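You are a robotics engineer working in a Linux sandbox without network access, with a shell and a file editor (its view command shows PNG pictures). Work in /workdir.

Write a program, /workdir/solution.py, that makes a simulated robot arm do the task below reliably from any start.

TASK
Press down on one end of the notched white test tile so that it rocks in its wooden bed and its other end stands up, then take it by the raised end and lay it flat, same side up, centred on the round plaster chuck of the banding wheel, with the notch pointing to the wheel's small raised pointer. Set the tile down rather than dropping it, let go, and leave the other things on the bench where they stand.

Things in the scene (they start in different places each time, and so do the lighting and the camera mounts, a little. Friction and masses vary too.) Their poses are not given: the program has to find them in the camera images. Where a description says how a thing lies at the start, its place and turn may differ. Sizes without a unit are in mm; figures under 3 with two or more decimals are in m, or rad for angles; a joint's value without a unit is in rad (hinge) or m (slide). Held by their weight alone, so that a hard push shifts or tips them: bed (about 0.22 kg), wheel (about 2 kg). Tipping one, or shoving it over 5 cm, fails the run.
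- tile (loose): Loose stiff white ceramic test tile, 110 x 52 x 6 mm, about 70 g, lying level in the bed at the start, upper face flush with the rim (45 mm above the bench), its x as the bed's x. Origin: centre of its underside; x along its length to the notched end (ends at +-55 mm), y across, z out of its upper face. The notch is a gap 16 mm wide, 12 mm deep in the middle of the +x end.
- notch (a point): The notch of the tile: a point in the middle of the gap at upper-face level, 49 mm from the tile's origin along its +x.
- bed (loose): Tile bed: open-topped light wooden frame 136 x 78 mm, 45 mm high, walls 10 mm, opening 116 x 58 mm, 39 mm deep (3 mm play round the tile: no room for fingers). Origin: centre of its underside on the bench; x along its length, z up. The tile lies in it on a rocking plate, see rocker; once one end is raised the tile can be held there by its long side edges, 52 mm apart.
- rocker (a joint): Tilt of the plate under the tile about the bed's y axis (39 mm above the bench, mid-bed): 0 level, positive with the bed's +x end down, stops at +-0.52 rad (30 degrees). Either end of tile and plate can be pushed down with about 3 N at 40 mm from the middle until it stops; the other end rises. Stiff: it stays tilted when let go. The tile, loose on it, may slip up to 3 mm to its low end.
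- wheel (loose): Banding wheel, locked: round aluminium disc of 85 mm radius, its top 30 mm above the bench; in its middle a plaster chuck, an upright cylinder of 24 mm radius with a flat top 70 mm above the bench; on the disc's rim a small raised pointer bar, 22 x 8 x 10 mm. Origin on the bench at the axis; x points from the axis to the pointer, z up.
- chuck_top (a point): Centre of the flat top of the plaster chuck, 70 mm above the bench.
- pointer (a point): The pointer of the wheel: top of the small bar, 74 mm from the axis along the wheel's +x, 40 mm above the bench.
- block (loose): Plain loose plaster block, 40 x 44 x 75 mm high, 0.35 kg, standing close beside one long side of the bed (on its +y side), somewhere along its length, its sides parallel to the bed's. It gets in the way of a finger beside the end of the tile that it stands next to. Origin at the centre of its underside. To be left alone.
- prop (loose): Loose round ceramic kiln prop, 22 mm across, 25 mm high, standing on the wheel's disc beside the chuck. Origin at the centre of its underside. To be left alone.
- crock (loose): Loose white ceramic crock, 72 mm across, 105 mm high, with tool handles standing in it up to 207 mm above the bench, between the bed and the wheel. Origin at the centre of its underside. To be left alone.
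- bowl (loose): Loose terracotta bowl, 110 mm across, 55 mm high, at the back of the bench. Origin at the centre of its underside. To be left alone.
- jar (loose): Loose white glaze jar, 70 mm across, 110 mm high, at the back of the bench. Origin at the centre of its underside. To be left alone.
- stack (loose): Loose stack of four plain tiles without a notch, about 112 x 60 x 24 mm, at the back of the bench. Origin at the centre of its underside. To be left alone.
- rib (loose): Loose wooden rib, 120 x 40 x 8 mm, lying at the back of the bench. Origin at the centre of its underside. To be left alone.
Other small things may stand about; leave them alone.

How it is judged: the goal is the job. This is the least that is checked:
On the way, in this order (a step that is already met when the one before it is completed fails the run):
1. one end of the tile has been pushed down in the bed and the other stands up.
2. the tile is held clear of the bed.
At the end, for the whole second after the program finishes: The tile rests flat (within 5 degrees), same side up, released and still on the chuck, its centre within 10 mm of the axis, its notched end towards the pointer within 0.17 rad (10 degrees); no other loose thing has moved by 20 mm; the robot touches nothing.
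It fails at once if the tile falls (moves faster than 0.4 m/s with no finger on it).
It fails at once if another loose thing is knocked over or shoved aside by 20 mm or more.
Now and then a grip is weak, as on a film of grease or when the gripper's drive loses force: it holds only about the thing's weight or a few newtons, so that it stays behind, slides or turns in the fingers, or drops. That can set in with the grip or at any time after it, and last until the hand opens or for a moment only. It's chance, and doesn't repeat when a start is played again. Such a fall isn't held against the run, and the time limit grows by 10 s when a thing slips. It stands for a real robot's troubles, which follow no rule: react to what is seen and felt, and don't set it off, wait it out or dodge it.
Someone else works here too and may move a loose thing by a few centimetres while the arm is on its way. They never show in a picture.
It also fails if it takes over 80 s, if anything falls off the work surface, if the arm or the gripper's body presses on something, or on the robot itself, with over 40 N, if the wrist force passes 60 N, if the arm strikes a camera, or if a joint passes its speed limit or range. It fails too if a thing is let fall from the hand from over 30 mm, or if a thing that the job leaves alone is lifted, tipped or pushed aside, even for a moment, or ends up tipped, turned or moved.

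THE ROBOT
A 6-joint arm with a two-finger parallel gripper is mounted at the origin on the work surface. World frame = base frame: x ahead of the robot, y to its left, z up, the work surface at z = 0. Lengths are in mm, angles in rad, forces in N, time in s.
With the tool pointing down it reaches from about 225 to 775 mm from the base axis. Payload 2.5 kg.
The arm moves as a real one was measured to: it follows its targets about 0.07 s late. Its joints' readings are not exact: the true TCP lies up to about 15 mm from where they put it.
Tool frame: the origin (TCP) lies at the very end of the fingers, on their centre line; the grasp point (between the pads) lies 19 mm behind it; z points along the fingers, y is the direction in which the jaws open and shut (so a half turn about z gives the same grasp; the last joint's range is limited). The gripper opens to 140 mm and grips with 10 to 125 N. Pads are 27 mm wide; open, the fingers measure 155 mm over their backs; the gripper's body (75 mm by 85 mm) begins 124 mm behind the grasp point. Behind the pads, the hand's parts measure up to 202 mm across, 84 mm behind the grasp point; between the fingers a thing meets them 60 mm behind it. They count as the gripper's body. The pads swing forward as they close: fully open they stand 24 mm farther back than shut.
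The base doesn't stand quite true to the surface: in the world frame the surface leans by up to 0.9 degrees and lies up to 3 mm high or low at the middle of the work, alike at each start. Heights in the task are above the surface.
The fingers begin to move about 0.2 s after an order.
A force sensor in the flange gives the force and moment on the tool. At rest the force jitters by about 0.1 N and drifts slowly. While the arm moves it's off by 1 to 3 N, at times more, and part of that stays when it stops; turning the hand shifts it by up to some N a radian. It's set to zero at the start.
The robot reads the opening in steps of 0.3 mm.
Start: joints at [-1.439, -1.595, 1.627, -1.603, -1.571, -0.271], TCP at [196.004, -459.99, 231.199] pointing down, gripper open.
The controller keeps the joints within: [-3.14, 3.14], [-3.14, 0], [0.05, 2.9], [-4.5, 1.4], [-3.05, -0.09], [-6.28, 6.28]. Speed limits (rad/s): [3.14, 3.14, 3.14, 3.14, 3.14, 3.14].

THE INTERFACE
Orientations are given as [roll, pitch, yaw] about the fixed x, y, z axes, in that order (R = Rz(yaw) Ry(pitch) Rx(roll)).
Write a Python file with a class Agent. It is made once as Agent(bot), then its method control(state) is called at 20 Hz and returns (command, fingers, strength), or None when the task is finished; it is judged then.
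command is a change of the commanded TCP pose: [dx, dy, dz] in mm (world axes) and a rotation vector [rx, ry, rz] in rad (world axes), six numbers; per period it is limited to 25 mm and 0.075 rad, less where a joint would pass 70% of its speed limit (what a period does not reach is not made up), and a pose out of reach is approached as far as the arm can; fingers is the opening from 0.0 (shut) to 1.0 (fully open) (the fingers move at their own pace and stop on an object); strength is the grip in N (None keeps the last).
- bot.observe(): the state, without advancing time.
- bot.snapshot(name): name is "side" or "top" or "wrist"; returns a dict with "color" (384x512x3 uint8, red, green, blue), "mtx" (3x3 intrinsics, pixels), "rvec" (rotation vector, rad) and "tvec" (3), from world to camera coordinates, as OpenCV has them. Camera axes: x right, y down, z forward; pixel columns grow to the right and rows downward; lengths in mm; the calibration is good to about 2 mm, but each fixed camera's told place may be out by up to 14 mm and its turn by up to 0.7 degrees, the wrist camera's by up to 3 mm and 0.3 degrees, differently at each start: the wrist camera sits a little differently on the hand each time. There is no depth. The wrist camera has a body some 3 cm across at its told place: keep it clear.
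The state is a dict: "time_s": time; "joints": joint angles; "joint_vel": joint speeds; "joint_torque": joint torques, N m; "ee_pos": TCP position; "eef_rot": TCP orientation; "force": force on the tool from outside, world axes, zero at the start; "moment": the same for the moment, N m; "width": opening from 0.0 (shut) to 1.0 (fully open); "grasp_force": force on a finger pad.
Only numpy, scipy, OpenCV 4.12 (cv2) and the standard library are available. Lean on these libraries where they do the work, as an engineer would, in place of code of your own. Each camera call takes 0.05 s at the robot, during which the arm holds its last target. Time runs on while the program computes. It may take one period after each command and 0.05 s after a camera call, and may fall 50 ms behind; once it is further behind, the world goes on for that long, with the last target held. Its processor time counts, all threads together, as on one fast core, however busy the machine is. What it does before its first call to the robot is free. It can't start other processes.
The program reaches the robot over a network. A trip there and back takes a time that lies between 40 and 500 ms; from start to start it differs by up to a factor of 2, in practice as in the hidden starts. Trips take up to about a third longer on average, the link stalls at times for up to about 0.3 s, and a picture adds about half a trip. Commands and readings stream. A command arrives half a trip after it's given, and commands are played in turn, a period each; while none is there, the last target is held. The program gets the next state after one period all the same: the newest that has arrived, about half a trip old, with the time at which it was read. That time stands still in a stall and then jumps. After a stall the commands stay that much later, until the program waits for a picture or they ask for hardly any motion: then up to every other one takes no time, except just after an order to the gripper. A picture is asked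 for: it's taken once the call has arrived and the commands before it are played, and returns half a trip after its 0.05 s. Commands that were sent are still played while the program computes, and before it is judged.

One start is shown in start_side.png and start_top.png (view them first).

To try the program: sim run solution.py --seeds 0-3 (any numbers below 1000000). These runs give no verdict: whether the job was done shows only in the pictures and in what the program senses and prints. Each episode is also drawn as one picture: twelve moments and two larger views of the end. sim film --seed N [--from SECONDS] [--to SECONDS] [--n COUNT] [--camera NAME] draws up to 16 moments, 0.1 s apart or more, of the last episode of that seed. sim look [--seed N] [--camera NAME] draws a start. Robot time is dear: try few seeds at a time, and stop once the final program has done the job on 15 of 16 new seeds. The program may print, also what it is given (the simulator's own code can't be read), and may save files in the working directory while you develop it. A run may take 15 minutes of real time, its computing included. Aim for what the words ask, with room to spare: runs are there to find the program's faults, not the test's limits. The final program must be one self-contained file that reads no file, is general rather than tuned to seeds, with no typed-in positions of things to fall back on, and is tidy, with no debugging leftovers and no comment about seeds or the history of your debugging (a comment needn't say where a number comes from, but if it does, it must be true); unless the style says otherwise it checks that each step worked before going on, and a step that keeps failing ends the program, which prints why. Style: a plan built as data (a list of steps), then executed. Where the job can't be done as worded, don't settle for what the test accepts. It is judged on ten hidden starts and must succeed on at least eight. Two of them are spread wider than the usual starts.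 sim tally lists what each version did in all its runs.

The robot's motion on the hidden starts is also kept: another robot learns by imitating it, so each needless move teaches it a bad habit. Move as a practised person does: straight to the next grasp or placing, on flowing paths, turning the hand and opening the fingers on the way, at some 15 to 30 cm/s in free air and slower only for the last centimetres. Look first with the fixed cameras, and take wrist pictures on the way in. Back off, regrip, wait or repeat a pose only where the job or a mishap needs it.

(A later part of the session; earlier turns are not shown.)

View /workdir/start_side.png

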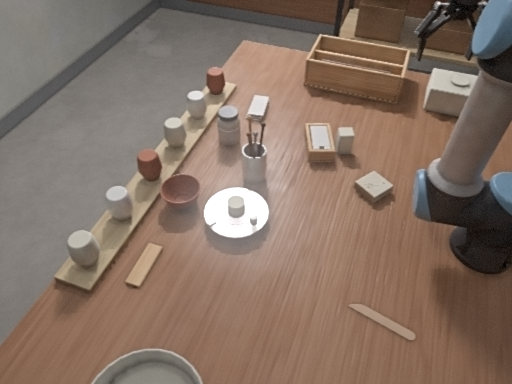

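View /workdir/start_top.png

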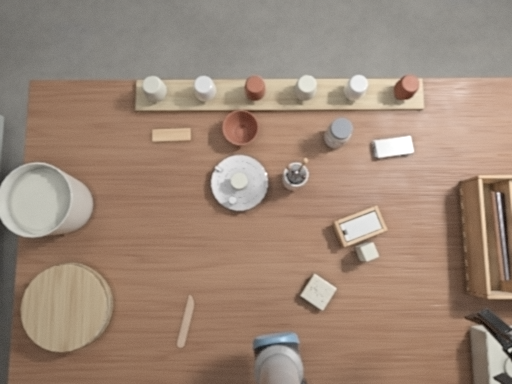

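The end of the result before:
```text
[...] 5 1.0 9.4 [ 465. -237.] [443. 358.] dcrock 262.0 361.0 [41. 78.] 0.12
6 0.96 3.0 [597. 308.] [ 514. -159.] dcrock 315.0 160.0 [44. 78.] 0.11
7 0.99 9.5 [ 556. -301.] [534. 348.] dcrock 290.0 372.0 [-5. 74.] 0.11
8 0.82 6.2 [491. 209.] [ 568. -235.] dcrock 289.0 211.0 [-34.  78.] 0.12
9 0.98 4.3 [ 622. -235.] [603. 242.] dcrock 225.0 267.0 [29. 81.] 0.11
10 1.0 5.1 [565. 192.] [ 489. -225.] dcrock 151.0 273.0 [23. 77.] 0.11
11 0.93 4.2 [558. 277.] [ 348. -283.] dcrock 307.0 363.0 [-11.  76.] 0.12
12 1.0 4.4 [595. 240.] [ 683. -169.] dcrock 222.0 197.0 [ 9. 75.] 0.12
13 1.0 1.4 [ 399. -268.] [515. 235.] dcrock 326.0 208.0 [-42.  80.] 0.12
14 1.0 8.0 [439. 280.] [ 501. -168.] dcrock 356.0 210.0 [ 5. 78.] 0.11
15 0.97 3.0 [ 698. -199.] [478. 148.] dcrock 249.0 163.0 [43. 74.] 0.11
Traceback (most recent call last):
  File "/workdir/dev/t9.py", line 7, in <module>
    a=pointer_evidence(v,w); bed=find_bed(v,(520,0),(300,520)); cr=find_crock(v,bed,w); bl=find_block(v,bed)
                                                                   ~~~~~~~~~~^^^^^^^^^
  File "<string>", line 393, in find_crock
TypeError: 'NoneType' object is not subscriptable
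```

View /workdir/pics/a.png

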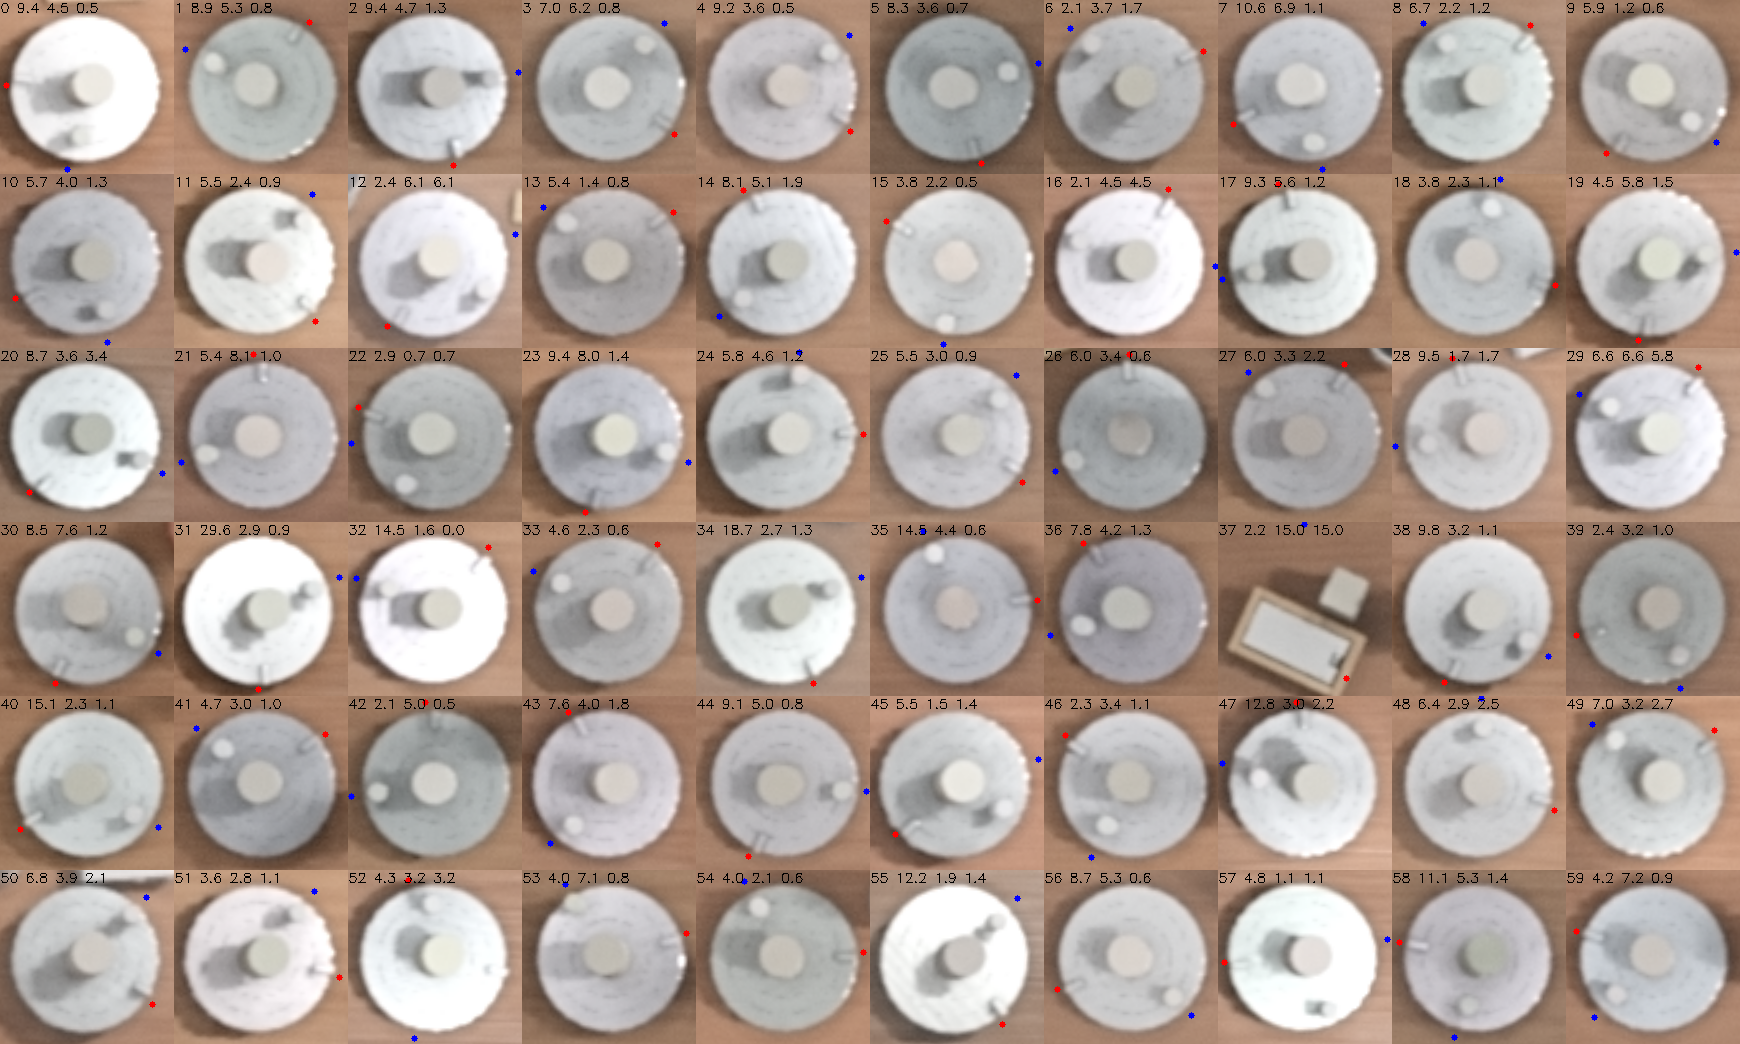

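```bash
cd /workdir/dev; cat > t10.py <<'E'
from t8 import *
ims=[]
for i,v in enumerate(tops()):
    out=[]
    for j,g in enumerate(tile_guesses(v,(520,0),(300,520),39,6)):
        p,s=fit_tile(v,tile_outline(0),g,(10,10,FIXED,.2,FIXED,FIXED),5); out.append((j,int(p[0]),int(p[1]),round(float(s),2),round(float(notch_contrast(v,p).max()),2)))
    good=[o for o in out if o[3]>.85 and o[4]>.15]
    if not good or good[0][0]>3:
        print(i,out); ims.append(cv2.resize(v.image[70:300,60:470,::-1].astype('u1'),None,fx=2,fy=2))
cv2.imwrite('../pics/a.png',np.vstack(ims[:4]))
E
python3 t10.py
```

View /workdir/pics/a.png

```text
3 [(0, 760, 316, 1.0, 0.0), (1, 296, -255, 0.61, 0.02), (2, 770, -180, 0.44, 0.05), (3, 287, -99, 0.19, 0.03), (4, 564, -345, 1.0, 0.58), (5, 404, 237, 0.39, 0.04)]
14 [(0, 744, -267, 1.0, 0.0), (1, 439, 279, 1.0, 0.13), (2, 760, -57, 0.41, 0.0), (3, 271, -238, 0.52, 0.02), (4, 284, -54, 0.19, 0.24), (5, 524, 270, 0.33, 0.02)]
16 [(0, 776, 297, 0.59, 0.03), (1, 554, 246, 0.46, 0.28), (2, 780, -55, 0.44, 0.0), (3, 283, -201, 0.57, 0.0), (4, 269, -79, 0.41, 0.0), (5, 508, -130, 0.34, 0.1)]
19 [(0, 755, 294, 0.97, 0.0), (1, 296, -228, 0.5, 0.02), (2, 763, -87, 0.52, 0.09), (3, 279, -186, 0.71, 0.0), (4, 537, 221, 1.0, 0.62), (5, 292, -53, 0.2, 0.25)]
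21 [(0, 730, 285, 0.93, 0.01), (1, 774, -59, 0.35, 0.0), (2, 594, -136, 0.47, 0.08), (3, 467, 374, 0.36, 0.09), (4, 382, 381, 0.3, 0.0), (5, 284, -192, 0.57, 0.0)]
31 [(0, 287, -245, 0.55, 0.01), (1, 719, -269, 0.67, 0.0), (2, 481, 324, 0.58, 0.29), (3, 289, -123, 0.23, 0.03), (4, 509, -327, 0.23, 0.03), (5, 805, -57, 0.34, 0.03)]
```

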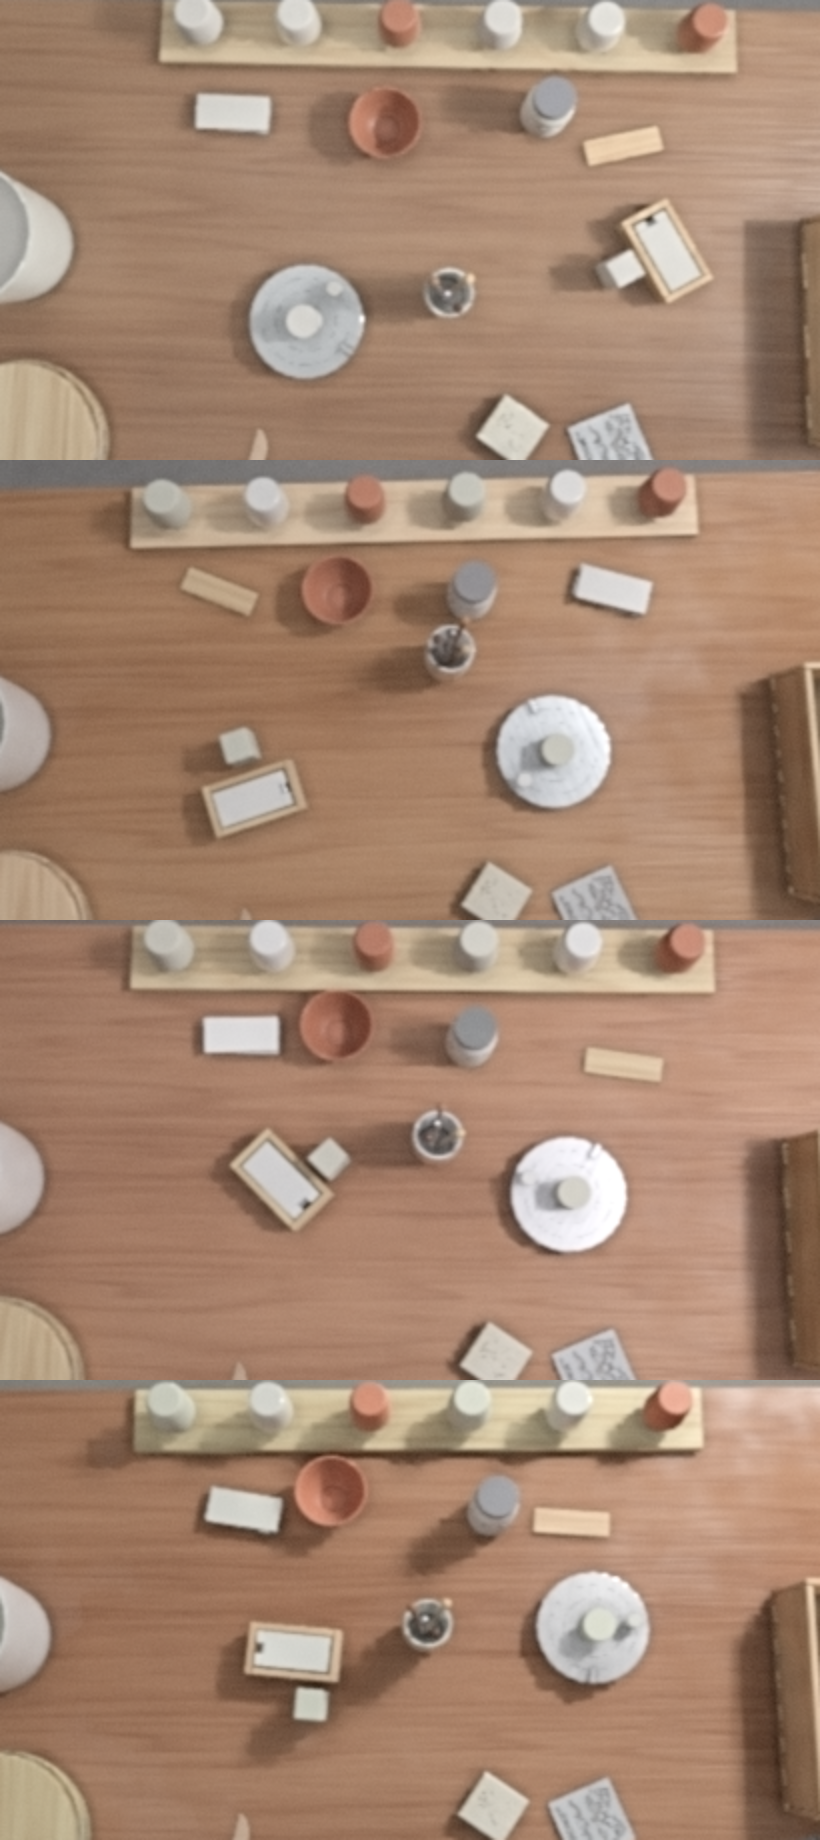

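```bash
cd /workdir; for s in $(seq 148 195); do f=$(sim look --seed $s --camera top | sed 's/picture: //'); mv $f looks/t$s.png; done; cd dev; python3 - <<'E'
s=open('part1.py').read()
s=s.replace("area = Map(view, centre, half_size, z + TILE_THICKNESS, whiteness)","area = Map(view, centre, half_size, z + TILE_THICKNESS, pallor)")
s=s.replace("z + DISC_Z, lambda colors: pallor(colors) / 255)","z + DISC_Z, pallor)")
s=s.replace("""        self.seen = view.sees(self.points)
        self.values = np.where(self.seen, feature(view.colors(self.points)), 0.4).astype(np.float32)""","""        values = feature(view.colors(self.points))
        middling = np.percentile(values, (10, 99)) @ (0.6, 0.4)
        self.values = np.where(view.sees(self.points), values, middling).astype(np.float32)""")
s=s.replace("PIVOT_Z, 6):","PIVOT_Z, 9):")
s=s.replace("""(10, 10, FIXED, 0.2, FIXED, FIXED), 5)
        if support < 0.6:
            continue
""","""(10, 10, 30, 0.2, FIXED, FIXED), 5)
        if support < 0.5:
            continue
        pose[:3] = view.on_plane(view.project(pose[None, :3]), PIVOT_Z)[0]
""")
s=s.replace("        candidates.append((support +","        DBG.append((round(float(support + min(rim / bench - 1, 0.3) + notch.max() + block_score),2),round(float(support),2)))\n        candidates.append((support +")
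open('part1x.py','w').write(s+'\nDBG=[]\n')
open('part1.py','w').write('\n'.join(l for l in s.split('\n') if 'DBG' not in l))
E
cat > t9.py <<'E'
from t8 import *
exec(open('part1x.py').read())
import time,t8
t8.View=View
ims=[]
for i,v in enumerate(tops()):
    t=time.process_time(); DBG.clear()
    w,sup=find_wheel(v,(520,0),(300,520),0,20 if i>11 else FIXED)
    a=pointer_evidence(v,w); bed=find_bed(v,(520,0),(300,520)); cr=find_crock(v,bed,w); bl=find_block(v,bed)
    rank=np.argmin([np.hypot(*(g-bed)[:2]) for g in tile_guesses(v,(520,0),(300,520),39,9)])
    print(i,round(sup,2),round(float(a.max()/second(a)),1),bed[:2].round(),w[:2].round(),'dcrock',np.hypot(*(cr-bed[:2])).round(),np.hypot(*(cr-w[:2])).round(),bl[0][:2].round(),rank,sorted(DBG)[::-1][:2])
    im=v.image[...,::-1].astype('u1').copy()
    k=BEARINGS[a.argmax()]
    for p,c in((w[:3]+[95*np.cos(k),95*np.sin(k),38],(0,0,255)),(np.r_[cr,105],(0,255,0)),(shifted(bed,x=75)[:3],(255,0,0))):
        cv2.circle(im,tuple(int(round(x)) for x in v.project(p[None])[0]),2,c,-1)
    im=im[115:265,105:435]; cv2.putText(im,str(i),(0,12),0,.45,(0,0,0)); ims.append(im)
for n,o in(('a',0),('b',54)): cv2.imwrite(f'../pics/{n}.png',np.vstack([np.hstack(ims[o+i*6:o+i*6+6]) for i in range(9)]))
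E
python3 t9.py
```

```text
0 0.88 7.3 [521. 308.] [ 594. -301.] dcrock 298.0 329.0 [-42.  76.] 1 [(2.56, 1.0), (1.0, 0.94)]
1 1.0 8.2 [ 491. -156.] [588. 328.] dcrock 195.0 335.0 [27. 70.] 1 [(2.21, 1.0), (0.9, 0.89)]
2 0.95 9.2 [465. 223.] [ 448. -327.] dcrock 203.0 376.0 [16. 74.] 1 [(2.69, 1.0), (1.22, 0.99)]
3 0.98 7.4 [ 565. -345.] [446. 196.] dcrock 338.0 216.0 [ 9. 78.] 1 [(2.39, 1.0), (0.96, 0.97)]
4 0.99 9.6 [501. 342.] [ 494. -177.] dcrock 301.0 241.0 [26. 79.] 1 [(2.46, 1.0), (1.01, 1.0)]
5 1.0 9.4 [ 465. -237.] [443. 358.] dcrock 262.0 361.0 [41. 78.] 1 [(2.44, 1.0), (0.92, 0.99)]
6 0.96 3.0 [598. 308.] [ 514. -159.] dcrock 315.0 160.0 [44. 78.] 1 [(2.24, 1.0), (1.19, 1.0)]
7 0.99 9.5 [ 556. -301.] [534. 348.] dcrock 290.0 372.0 [-5. 74.] 1 [(2.05, 1.0), (1.03, 0.96)]
8 0.82 6.2 [491. 209.] [ 568. -235.] dcrock 289.0 211.0 [-34.  78.] 1 [(2.57, 1.0), (1.11, 0.99)]
9 0.98 4.3 [ 622. -235.] [603. 242.] dcrock 225.0 267.0 [29. 81.] 1 [(2.37, 1.0), (1.1, 0.93)]
10 1.0 5.1 [565. 193.] [ 489. -225.] dcrock 151.0 273.0 [23. 77.] 1 [(2.62, 1.0), (1.04, 1.0)]
11 0.93 4.2 [558. 277.] [ 348. -283.] dcrock 307.0 363.0 [-10.  76.] 1 [(2.41, 1.0), (1.09, 0.99)]
12 1.0 4.4 [595. 240.] [ 683. -169.] dcrock 222.0 197.0 [ 9. 75.] 1 [(2.29, 1.0), (1.05, 1.0)]
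13 1.0 1.4 [ 399. -268.] [515. 235.] dcrock 326.0 208.0 [-42.  80.] 1 [(2.19, 1.0), (0.98, 1.0)]
14 1.0 8.0 [439. 280.] [ 501. -168.] dcrock 356.0 210.0 [ 5. 78.] 1 [(2.07, 1.0), (0.99, 1.0)]
15 0.97 3.0 [ 698. -199.] [478. 148.] dcrock 249.0 163.0 [43. 74.] 1 [(2.08, 1.0), (1.01, 0.72)]
16 1.0 7.7 [555. 238.] [ 524. -186.] dcrock 238.0 210.0 [30. 72.] 1 [(2.4, 1.0), (1.01, 0.97)]
17 1.0 9.3 [497. 194.] [ 539. -233.] dcrock 256.0 217.0 [-22.  72.] 4 [(2.58, 1.0), (1.25, 1.0)]
18 1.0 1.3 [ 624. -175.] [543. 194.] dcrock 260.0 183.0 [-31.  72.] 1 [(2.36, 1.0), (1.02, 0.63)]
19 1.0 4.5 [537. 222.] [ 566. -231.] dcrock 201.0 254.0 [-43.  76.] 1 [(2.68, 1.0), (0.99, 0.72)]
20 1.0 8.7 [654. 227.] [ 528. -215.] dcrock 269.0 227.0 [-34.  62.] 1 [(2.31, 1.0), (1.41, 1.0)]
21 1.0 5.4 [ 607. -149.] [421. 330.] dcrock 190.0 325.0 [-33.  65.] 1 [(1.07, 0.64), (0.9, 1.0)]
22 0.97 3.7 [ 570. -174.] [532. 281.] dcrock 211.0 248.0 [12. 74.] 1 [(2.41, 1.0), (1.07, 1.0)]
23 0.97 9.5 [482. 235.] [ 475. -175.] dcrock 238.0 268.0 [-8. 72.] 1 [(2.52, 1.0), (0.88, 1.0)]
24 0.98 2.8 [434. 333.] [ 519. -240.] dcrock 312.0 274.0 [27. 80.] 1 [(2.5, 1.0), (1.04, 0.99)]
25 1.0 5.5 [477. 220.] [ 456. -195.] dcrock 270.0 228.0 [-33.  70.] 1 [(2.31, 1.0), (1.07, 1.0)]
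26 1.0 5.8 [ 535. -234.] [610. 196.] dcrock 289.0 149.0 [-31.  76.] 1 [(2.41, 1.0), (0.78, 0.57)]
27 1.0 2.0 [ 453. -311.] [457. 156.] dcrock 375.0 155.0 [-34.  75.] 1 [(2.19, 1.0), (1.26, 1.0)]
28 1.0 2.7 [591. 266.] [ 588. -183.] dcrock 280.0 168.0 [43. 78.] 1 [(2.11, 1.0), (1.01, 1.0)]
29 0.99 7.4 [593. 156.] [ 534. -295.] dcrock 186.0 269.0 [33. 64.] 1 [(2.46, 1.0), (1.03, 1.0)]
30 1.0 8.5 [ 422. -335.] [692. 213.] dcrock 406.0 227.0 [-7. 75.] 1 [(2.51, 1.0), (1.17, 0.94)]
31 1.0 29.5 [493. 316.] [ 548. -357.] dcrock 304.0 373.0 [14. 76.] 2 [(2.44, 1.0), (1.01, 1.0)]
32 0.98 6.7 [580. 201.] [ 492. -237.] dcrock 188.0 264.0 [-29.  75.] 3 [(2.59, 1.0), (0.99, 0.94)]
33 1.0 3.3 [576. 151.] [408. -65.] dcrock 138.0 168.0 [-7. 76.] 1 [(2.32, 0.85), (1.08, 0.99)]
34 1.0 13.4 [487. 284.] [ 646. -272.] dcrock 277.0 308.0 [-31.  78.] 1 [(2.21, 1.0), (1.13, 0.97)]
35 1.0 14.5 [ 359. -288.] [535. 127.] dcrock 308.0 152.0 [-25.  75.] 1 [(2.24, 1.0), (1.14, 0.61)]
36 1.0 8.0 [ 461. -279.] [525. 355.] dcrock 314.0 350.0 [-20.  79.] 1 [(2.0, 1.0), (0.86, 0.95)]
37 0.98 5.1 [531. 140.] [ 523. -315.] dcrock 161.0 297.0 [28. 71.] 1 [(2.24, 1.0), (1.01, 0.99)]
38 1.0 5.7 [543. 308.] [ 459. -217.] dcrock 261.0 290.0 [-0. 78.] 1 [(2.56, 1.0), (1.13, 1.0)]
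39 1.0 2.4 [430. 260.] [ 530. -182.] dcrock 231.0 224.0 [-6. 77.] 1 [(2.41, 1.0), (0.98, 0.95)]
40 1.0 12.1 [ 542. -161.] [461. 285.] dcrock 251.0 260.0 [18. 67.] 1 [(2.25, 1.0), (1.13, 0.99)]
41 1.0 4.8 [ 472. -219.] [514. 146.] dcrock 208.0 160.0 [12. 80.] 1 [(2.5, 1.0), (1.1, 0.57)]
42 0.98 2.1 [ 448. -247.] [428. 146.] dcrock 242.0 171.0 [-27.  78.] 1 [(2.42, 1.0), (1.15, 0.99)]
43 1.0 8.1 [502. 174.] [ 486. -296.] dcrock 214.0 264.0 [-25.  74.] 1 [(2.57, 1.0), (0.94, 0.93)]
44 1.0 9.1 [ 599. -111.] [350. 283.] dcrock 161.0 346.0 [44. 75.] 1 [(2.21, 1.0), (1.12, 1.0)]
45 0.99 4.8 [470. 146.] [ 521. -258.] dcrock 181.0 299.0 [10. 69.] 1 [(2.45, 1.0), (1.12, 1.0)]
46 0.99 2.4 [ 380. -265.] [568. 241.] dcrock 344.0 203.0 [-16.  76.] 1 [(2.1, 1.0), (0.8, 0.9)]
47 1.0 4.3 [554. 216.] [ 388. -324.] dcrock 185.0 383.0 [38. 73.] 1 [(2.45, 1.0), (1.02, 0.94)]
48 1.0 6.4 [457. 287.] [468. -89.] dcrock 314.0 223.0 [-2. 74.] 1 [(2.26, 1.0), (0.89, 1.0)]
49 0.98 6.8 [469. 185.] [ 547. -335.] dcrock 207.0 350.0 [ 0. 68.] 1 [(2.36, 1.0), (1.0, 0.73)]
50 1.0 7.6 [564. 294.] [ 647. -198.] dcrock 286.0 247.0 [-15.  84.] 1 [(2.56, 1.0), (1.25, 0.52)]
51 0.98 3.6 [552. 359.] [ 563. -286.] dcrock 334.0 320.0 [46. 72.] 1 [(2.12, 1.0), (1.06, 0.9)]
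52 1.0 2.3 [618. 165.] [ 543. -227.] dcrock 143.0 345.0 [-10.  76.] 1 [(2.11, 1.0), (0.87, 0.83)]
53 0.97 4.1 [ 532. -311.] [573. 241.] dcrock 289.0 265.0 [29. 77.] 1 [(2.01, 1.0), (1.05, 1.0)]
54 1.0 2.3 [ 560. -133.] [557. 173.] dcrock 179.0 151.0 [12. 79.] 1 [(2.32, 1.0), (1.04, 1.0)]
55 1.0 11.9 [572. 326.] [ 613. -313.] dcrock 336.0 306.0 [21. 79.] 1 [(2.29, 1.0), (1.06, 1.0)]
56 1.0 10.1 [ 472. -246.] [522. 224.] dcrock 294.0 202.0 [-39.  78.] 1 [(2.0, 1.0), (0.91, 1.0)]
57 0.99 4.9 [623. 112.] [ 427. -289.] dcrock 141.0 311.0 [12. 69.] 1 [(2.12, 1.0), (1.03, 1.0)]
58 1.0 12.6 [593. 147.] [ 574. -220.] dcrock 146.0 234.0 [-2. 77.] 1 [(2.18, 1.0), (1.05, 1.0)]
59 1.0 4.2 [ 508. -183.] [563. 142.] dcrock 179.0 151.0 [-45.  69.] 1 [(2.38, 1.0), (0.93, 0.53)]
60 1.0 4.0 [ 537. -239.] [500. 316.] dcrock 222.0 336.0 [-16.  73.] 1 [(2.5, 1.0), (1.0, 0.84)]
61 1.0 11.0 [412. 300.] [ 542. -304.] dcrock 330.0 320.0 [21. 68.] 1 [(2.34, 1.0), (0.98, 0.89)]
62 1.0 26.9 [557. 200.] [ 450. -194.] dcrock 170.0 258.0 [24. 73.] 1 [(2.36, 1.0), (1.18, 1.0)]
63 1.0 5.2 [ 423. -246.] [526. 176.] dcrock 280.0 172.0 [-7. 70.] 1 [(2.27, 1.0), (0.93, 1.0)]
64 1.0 8.1 [ 511. -122.] [576. 259.] dcrock 184.0 273.0 [33. 70.] 1 [(2.45, 1.0), (1.08, 0.73)]
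65 1.0 10.5 [675. 179.] [ 598. -137.] dcrock 236.0 186.0 [31. 73.] 1 [(2.27, 1.0), (1.02, 0.98)]
66 1.0 2.1 [450. 178.] [ 542. -243.] dcrock 199.0 251.0 [-3. 69.] 1 [(2.36, 1.0), (0.94, 1.0)]
67 1.0 7.7 [488. 344.] [ 514. -198.] dcrock 300.0 243.0 [-30.  74.] 3 [(2.43, 1.0), (0.89, 0.97)]
68 1.0 5.1 [ 425. -138.] [510. 138.] dcrock 144.0 148.0 [34. 70.] 1 [(2.35, 1.0), (1.1, 1.0)]
69 0.99 14.7 [ 461. -269.] [410. 314.] dcrock 320.0 268.0 [33. 78.] 1 [(2.39, 1.0), (1.04, 0.61)]
70 1.0 5.9 [588. -66.] [511. 241.] dcrock 187.0 386.0 [-41.  78.] 1 [(2.39, 1.0), (0.87, 0.89)]
71 1.0 12.4 [ 506. -334.] [544. 331.] dcrock 359.0 314.0 [-4. 75.] 1 [(2.21, 1.0), (0.96, 0.97)]
72 1.0 5.4 [ 537. -258.] [446. 351.] dcrock 328.0 329.0 [-1. 73.] 1 [(2.36, 1.0), (0.92, 0.99)]
73 1.0 2.9 [ 453. -311.] [498. 158.] dcrock 314.0 158.0 [ 7. 70.] 1 [(2.32, 1.0), (0.92, 0.97)]
74 1.0 3.4 [ 451. -263.] [483. 185.] dcrock 218.0 232.0 [44. 70.] 1 [(2.47, 1.0), (1.04, 1.0)]
75 1.0 6.2 [639. 220.] [ 582. -154.] dcrock 269.0 190.0 [-15.  77.] 1 [(2.56, 1.0), (0.95, 0.71)]
76 1.0 20.1 [453. 211.] [ 555. -256.] dcrock 253.0 242.0 [33. 75.] 1 [(2.12, 1.0), (1.05, 1.0)]
77 1.0 8.7 [493. 142.] [ 519. -193.] dcrock 150.0 188.0 [ 3. 77.] 1 [(2.53, 1.0), (1.09, 1.0)]
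78 1.0 5.0 [750. 317.] [646. 189.] dcrock 336.0 170.0 [-73. 104.] 0 [(1.09, 0.94), (0.99, 0.55)]
79 1.0 6.5 [554. 204.] [ 504. -324.] dcrock 207.0 335.0 [-33.  73.] 1 [(2.2, 1.0), (1.09, 1.0)]
80 0.99 5.2 [476. 326.] [ 463. -268.] dcrock 289.0 306.0 [-32.  70.] 1 [(2.36, 1.0), (0.88, 1.0)]
81 1.0 3.7 [516. 306.] [ 536. -231.] dcrock 313.0 269.0 [-7. 70.] 1 [(2.1, 1.0), (1.12, 1.0)]
82 1.0 5.7 [ 484. -125.] [642. 216.] dcrock 151.0 241.0 [-14.  73.] 1 [(2.36, 1.0), (1.13, 0.99)]
83 0.99 1.7 [474. 287.] [ 596. -181.] dcrock 308.0 210.0 [-17.  71.] 1 [(2.07, 1.0), (0.99, 1.0)]
84 1.0 4.6 [ 390. -257.] [505. 188.] dcrock 331.0 258.0 [-19.  78.] 1 [(2.22, 1.0), (1.06, 1.0)]
85 1.0 3.7 [ 475. -191.] [397. 306.] dcrock 193.0 317.0 [-35.  71.] 1 [(2.32, 1.0), (0.98, 0.95)]
86 1.0 5.6 [ 516. -262.] [534. 361.] dcrock 245.0 385.0 [ 1. 74.] 1 [(2.18, 1.0), (1.02, 1.0)]
87 1.0 5.4 [ 387. -305.] [610. 266.] dcrock 350.0 268.0 [34. 79.] 1 [(1.96, 1.0), (0.94, 0.92)]
88 0.99 3.0 [610. 276.] [ 498. -251.] dcrock 259.0 288.0 [-36.  81.] 1 [(2.59, 1.0), (1.07, 0.89)]
89 1.0 8.7 [ 480. -327.] [627. 271.] dcrock 335.0 281.0 [-16.  80.] 1 [(2.49, 1.0), (1.0, 0.89)]
90 1.0 6.3 [457. -94.] [544. 188.] dcrock 178.0 152.0 [39. 72.] 1 [(2.48, 1.0), (0.92, 0.96)]
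91 1.0 21.8 [639. 254.] [ 456. -297.] dcrock 277.0 317.0 [-16.  78.] 1 [(2.16, 1.0), (1.0, 0.95)]
92 1.0 7.1 [ 352. -283.] [625. 257.] dcrock 389.0 227.0 [29. 79.] 1 [(2.13, 1.0), (1.11, 0.96)]
93 1.0 2.9 [525. 187.] [ 504. -169.] dcrock 203.0 161.0 [36. 79.] 1 [(2.37, 1.0), (0.95, 0.61)]
94 1.0 4.3 [ 420. -327.] [401. 287.] dcrock 344.0 338.0 [31. 80.] 1 [(2.43, 1.0), (0.96, 1.0)]
95 1.0 5.1 [462. -80.] [492. 218.] dcrock 184.0 228.0 [39. 77.] 1 [(2.31, 1.0), (1.08, 1.0)]
96 0.99 6.6 [355. 303.] [ 596. -213.] dcrock 397.0 211.0 [-28.  70.] 2 [(2.44, 1.0), (1.11, 1.0)]
97 1.0 11.0 [529. 145.] [ 496. -121.] dcrock 169.0 190.0 [-28.  80.] 1 [(2.43, 1.0), (1.05, 0.98)]
98 1.0 19.4 [433. 234.] [ 475. -273.] dcrock 221.0 352.0 [-2. 68.] 1 [(2.38, 1.0), (1.21, 0.61)]
99 1.0 3.0 [466. 241.] [ 632. -300.] dcrock 279.0 297.0 [35. 70.] 1 [(2.07, 1.0), (0.93, 0.52)]
100 1.0 6.8 [ 595. -305.] [529. 292.] dcrock 355.0 251.0 [45. 77.] 1 [(2.45, 1.0), (1.06, 1.0)]
101 0.93 6.9 [625. 315.] [ 551. -281.] dcrock 299.0 311.0 [-18.  81.] 1 [(2.38, 1.0), (0.95, 0.92)]
102 1.0 6.9 [629. 118.] [ 427. -114.] dcrock 152.0 217.0 [41. 77.] 1 [(2.35, 1.0), (1.43, 0.53)]
103 0.98 3.7 [ 567. -162.] [561. 359.] dcrock 178.0 362.0 [43. 77.] 1 [(2.3, 1.0), (1.08, 0.98)]
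104 1.0 11.8 [590. 308.] [ 502. -256.] dcrock 337.0 235.0 [-36.  73.] 1 [(2.23, 1.0), (1.28, 0.91)]
105 1.0 3.9 [ 415. -208.] [550. 223.] dcrock 245.0 236.0 [ 6. 71.] 1 [(2.24, 1.0), (0.96, 0.98)]
106 0.98 4.0 [623. 222.] [ 503. -252.] dcrock 252.0 237.0 [12. 72.] 1 [(2.45, 1.0), (1.02, 1.0)]
107 1.0 1.3 [491. 296.] [ 396. -285.] dcrock 241.0 348.0 [19. 77.] 1 [(2.33, 1.0), (0.9, 1.0)]
```

View /workdir/pics/a.png

View /workdir/pics/b.png

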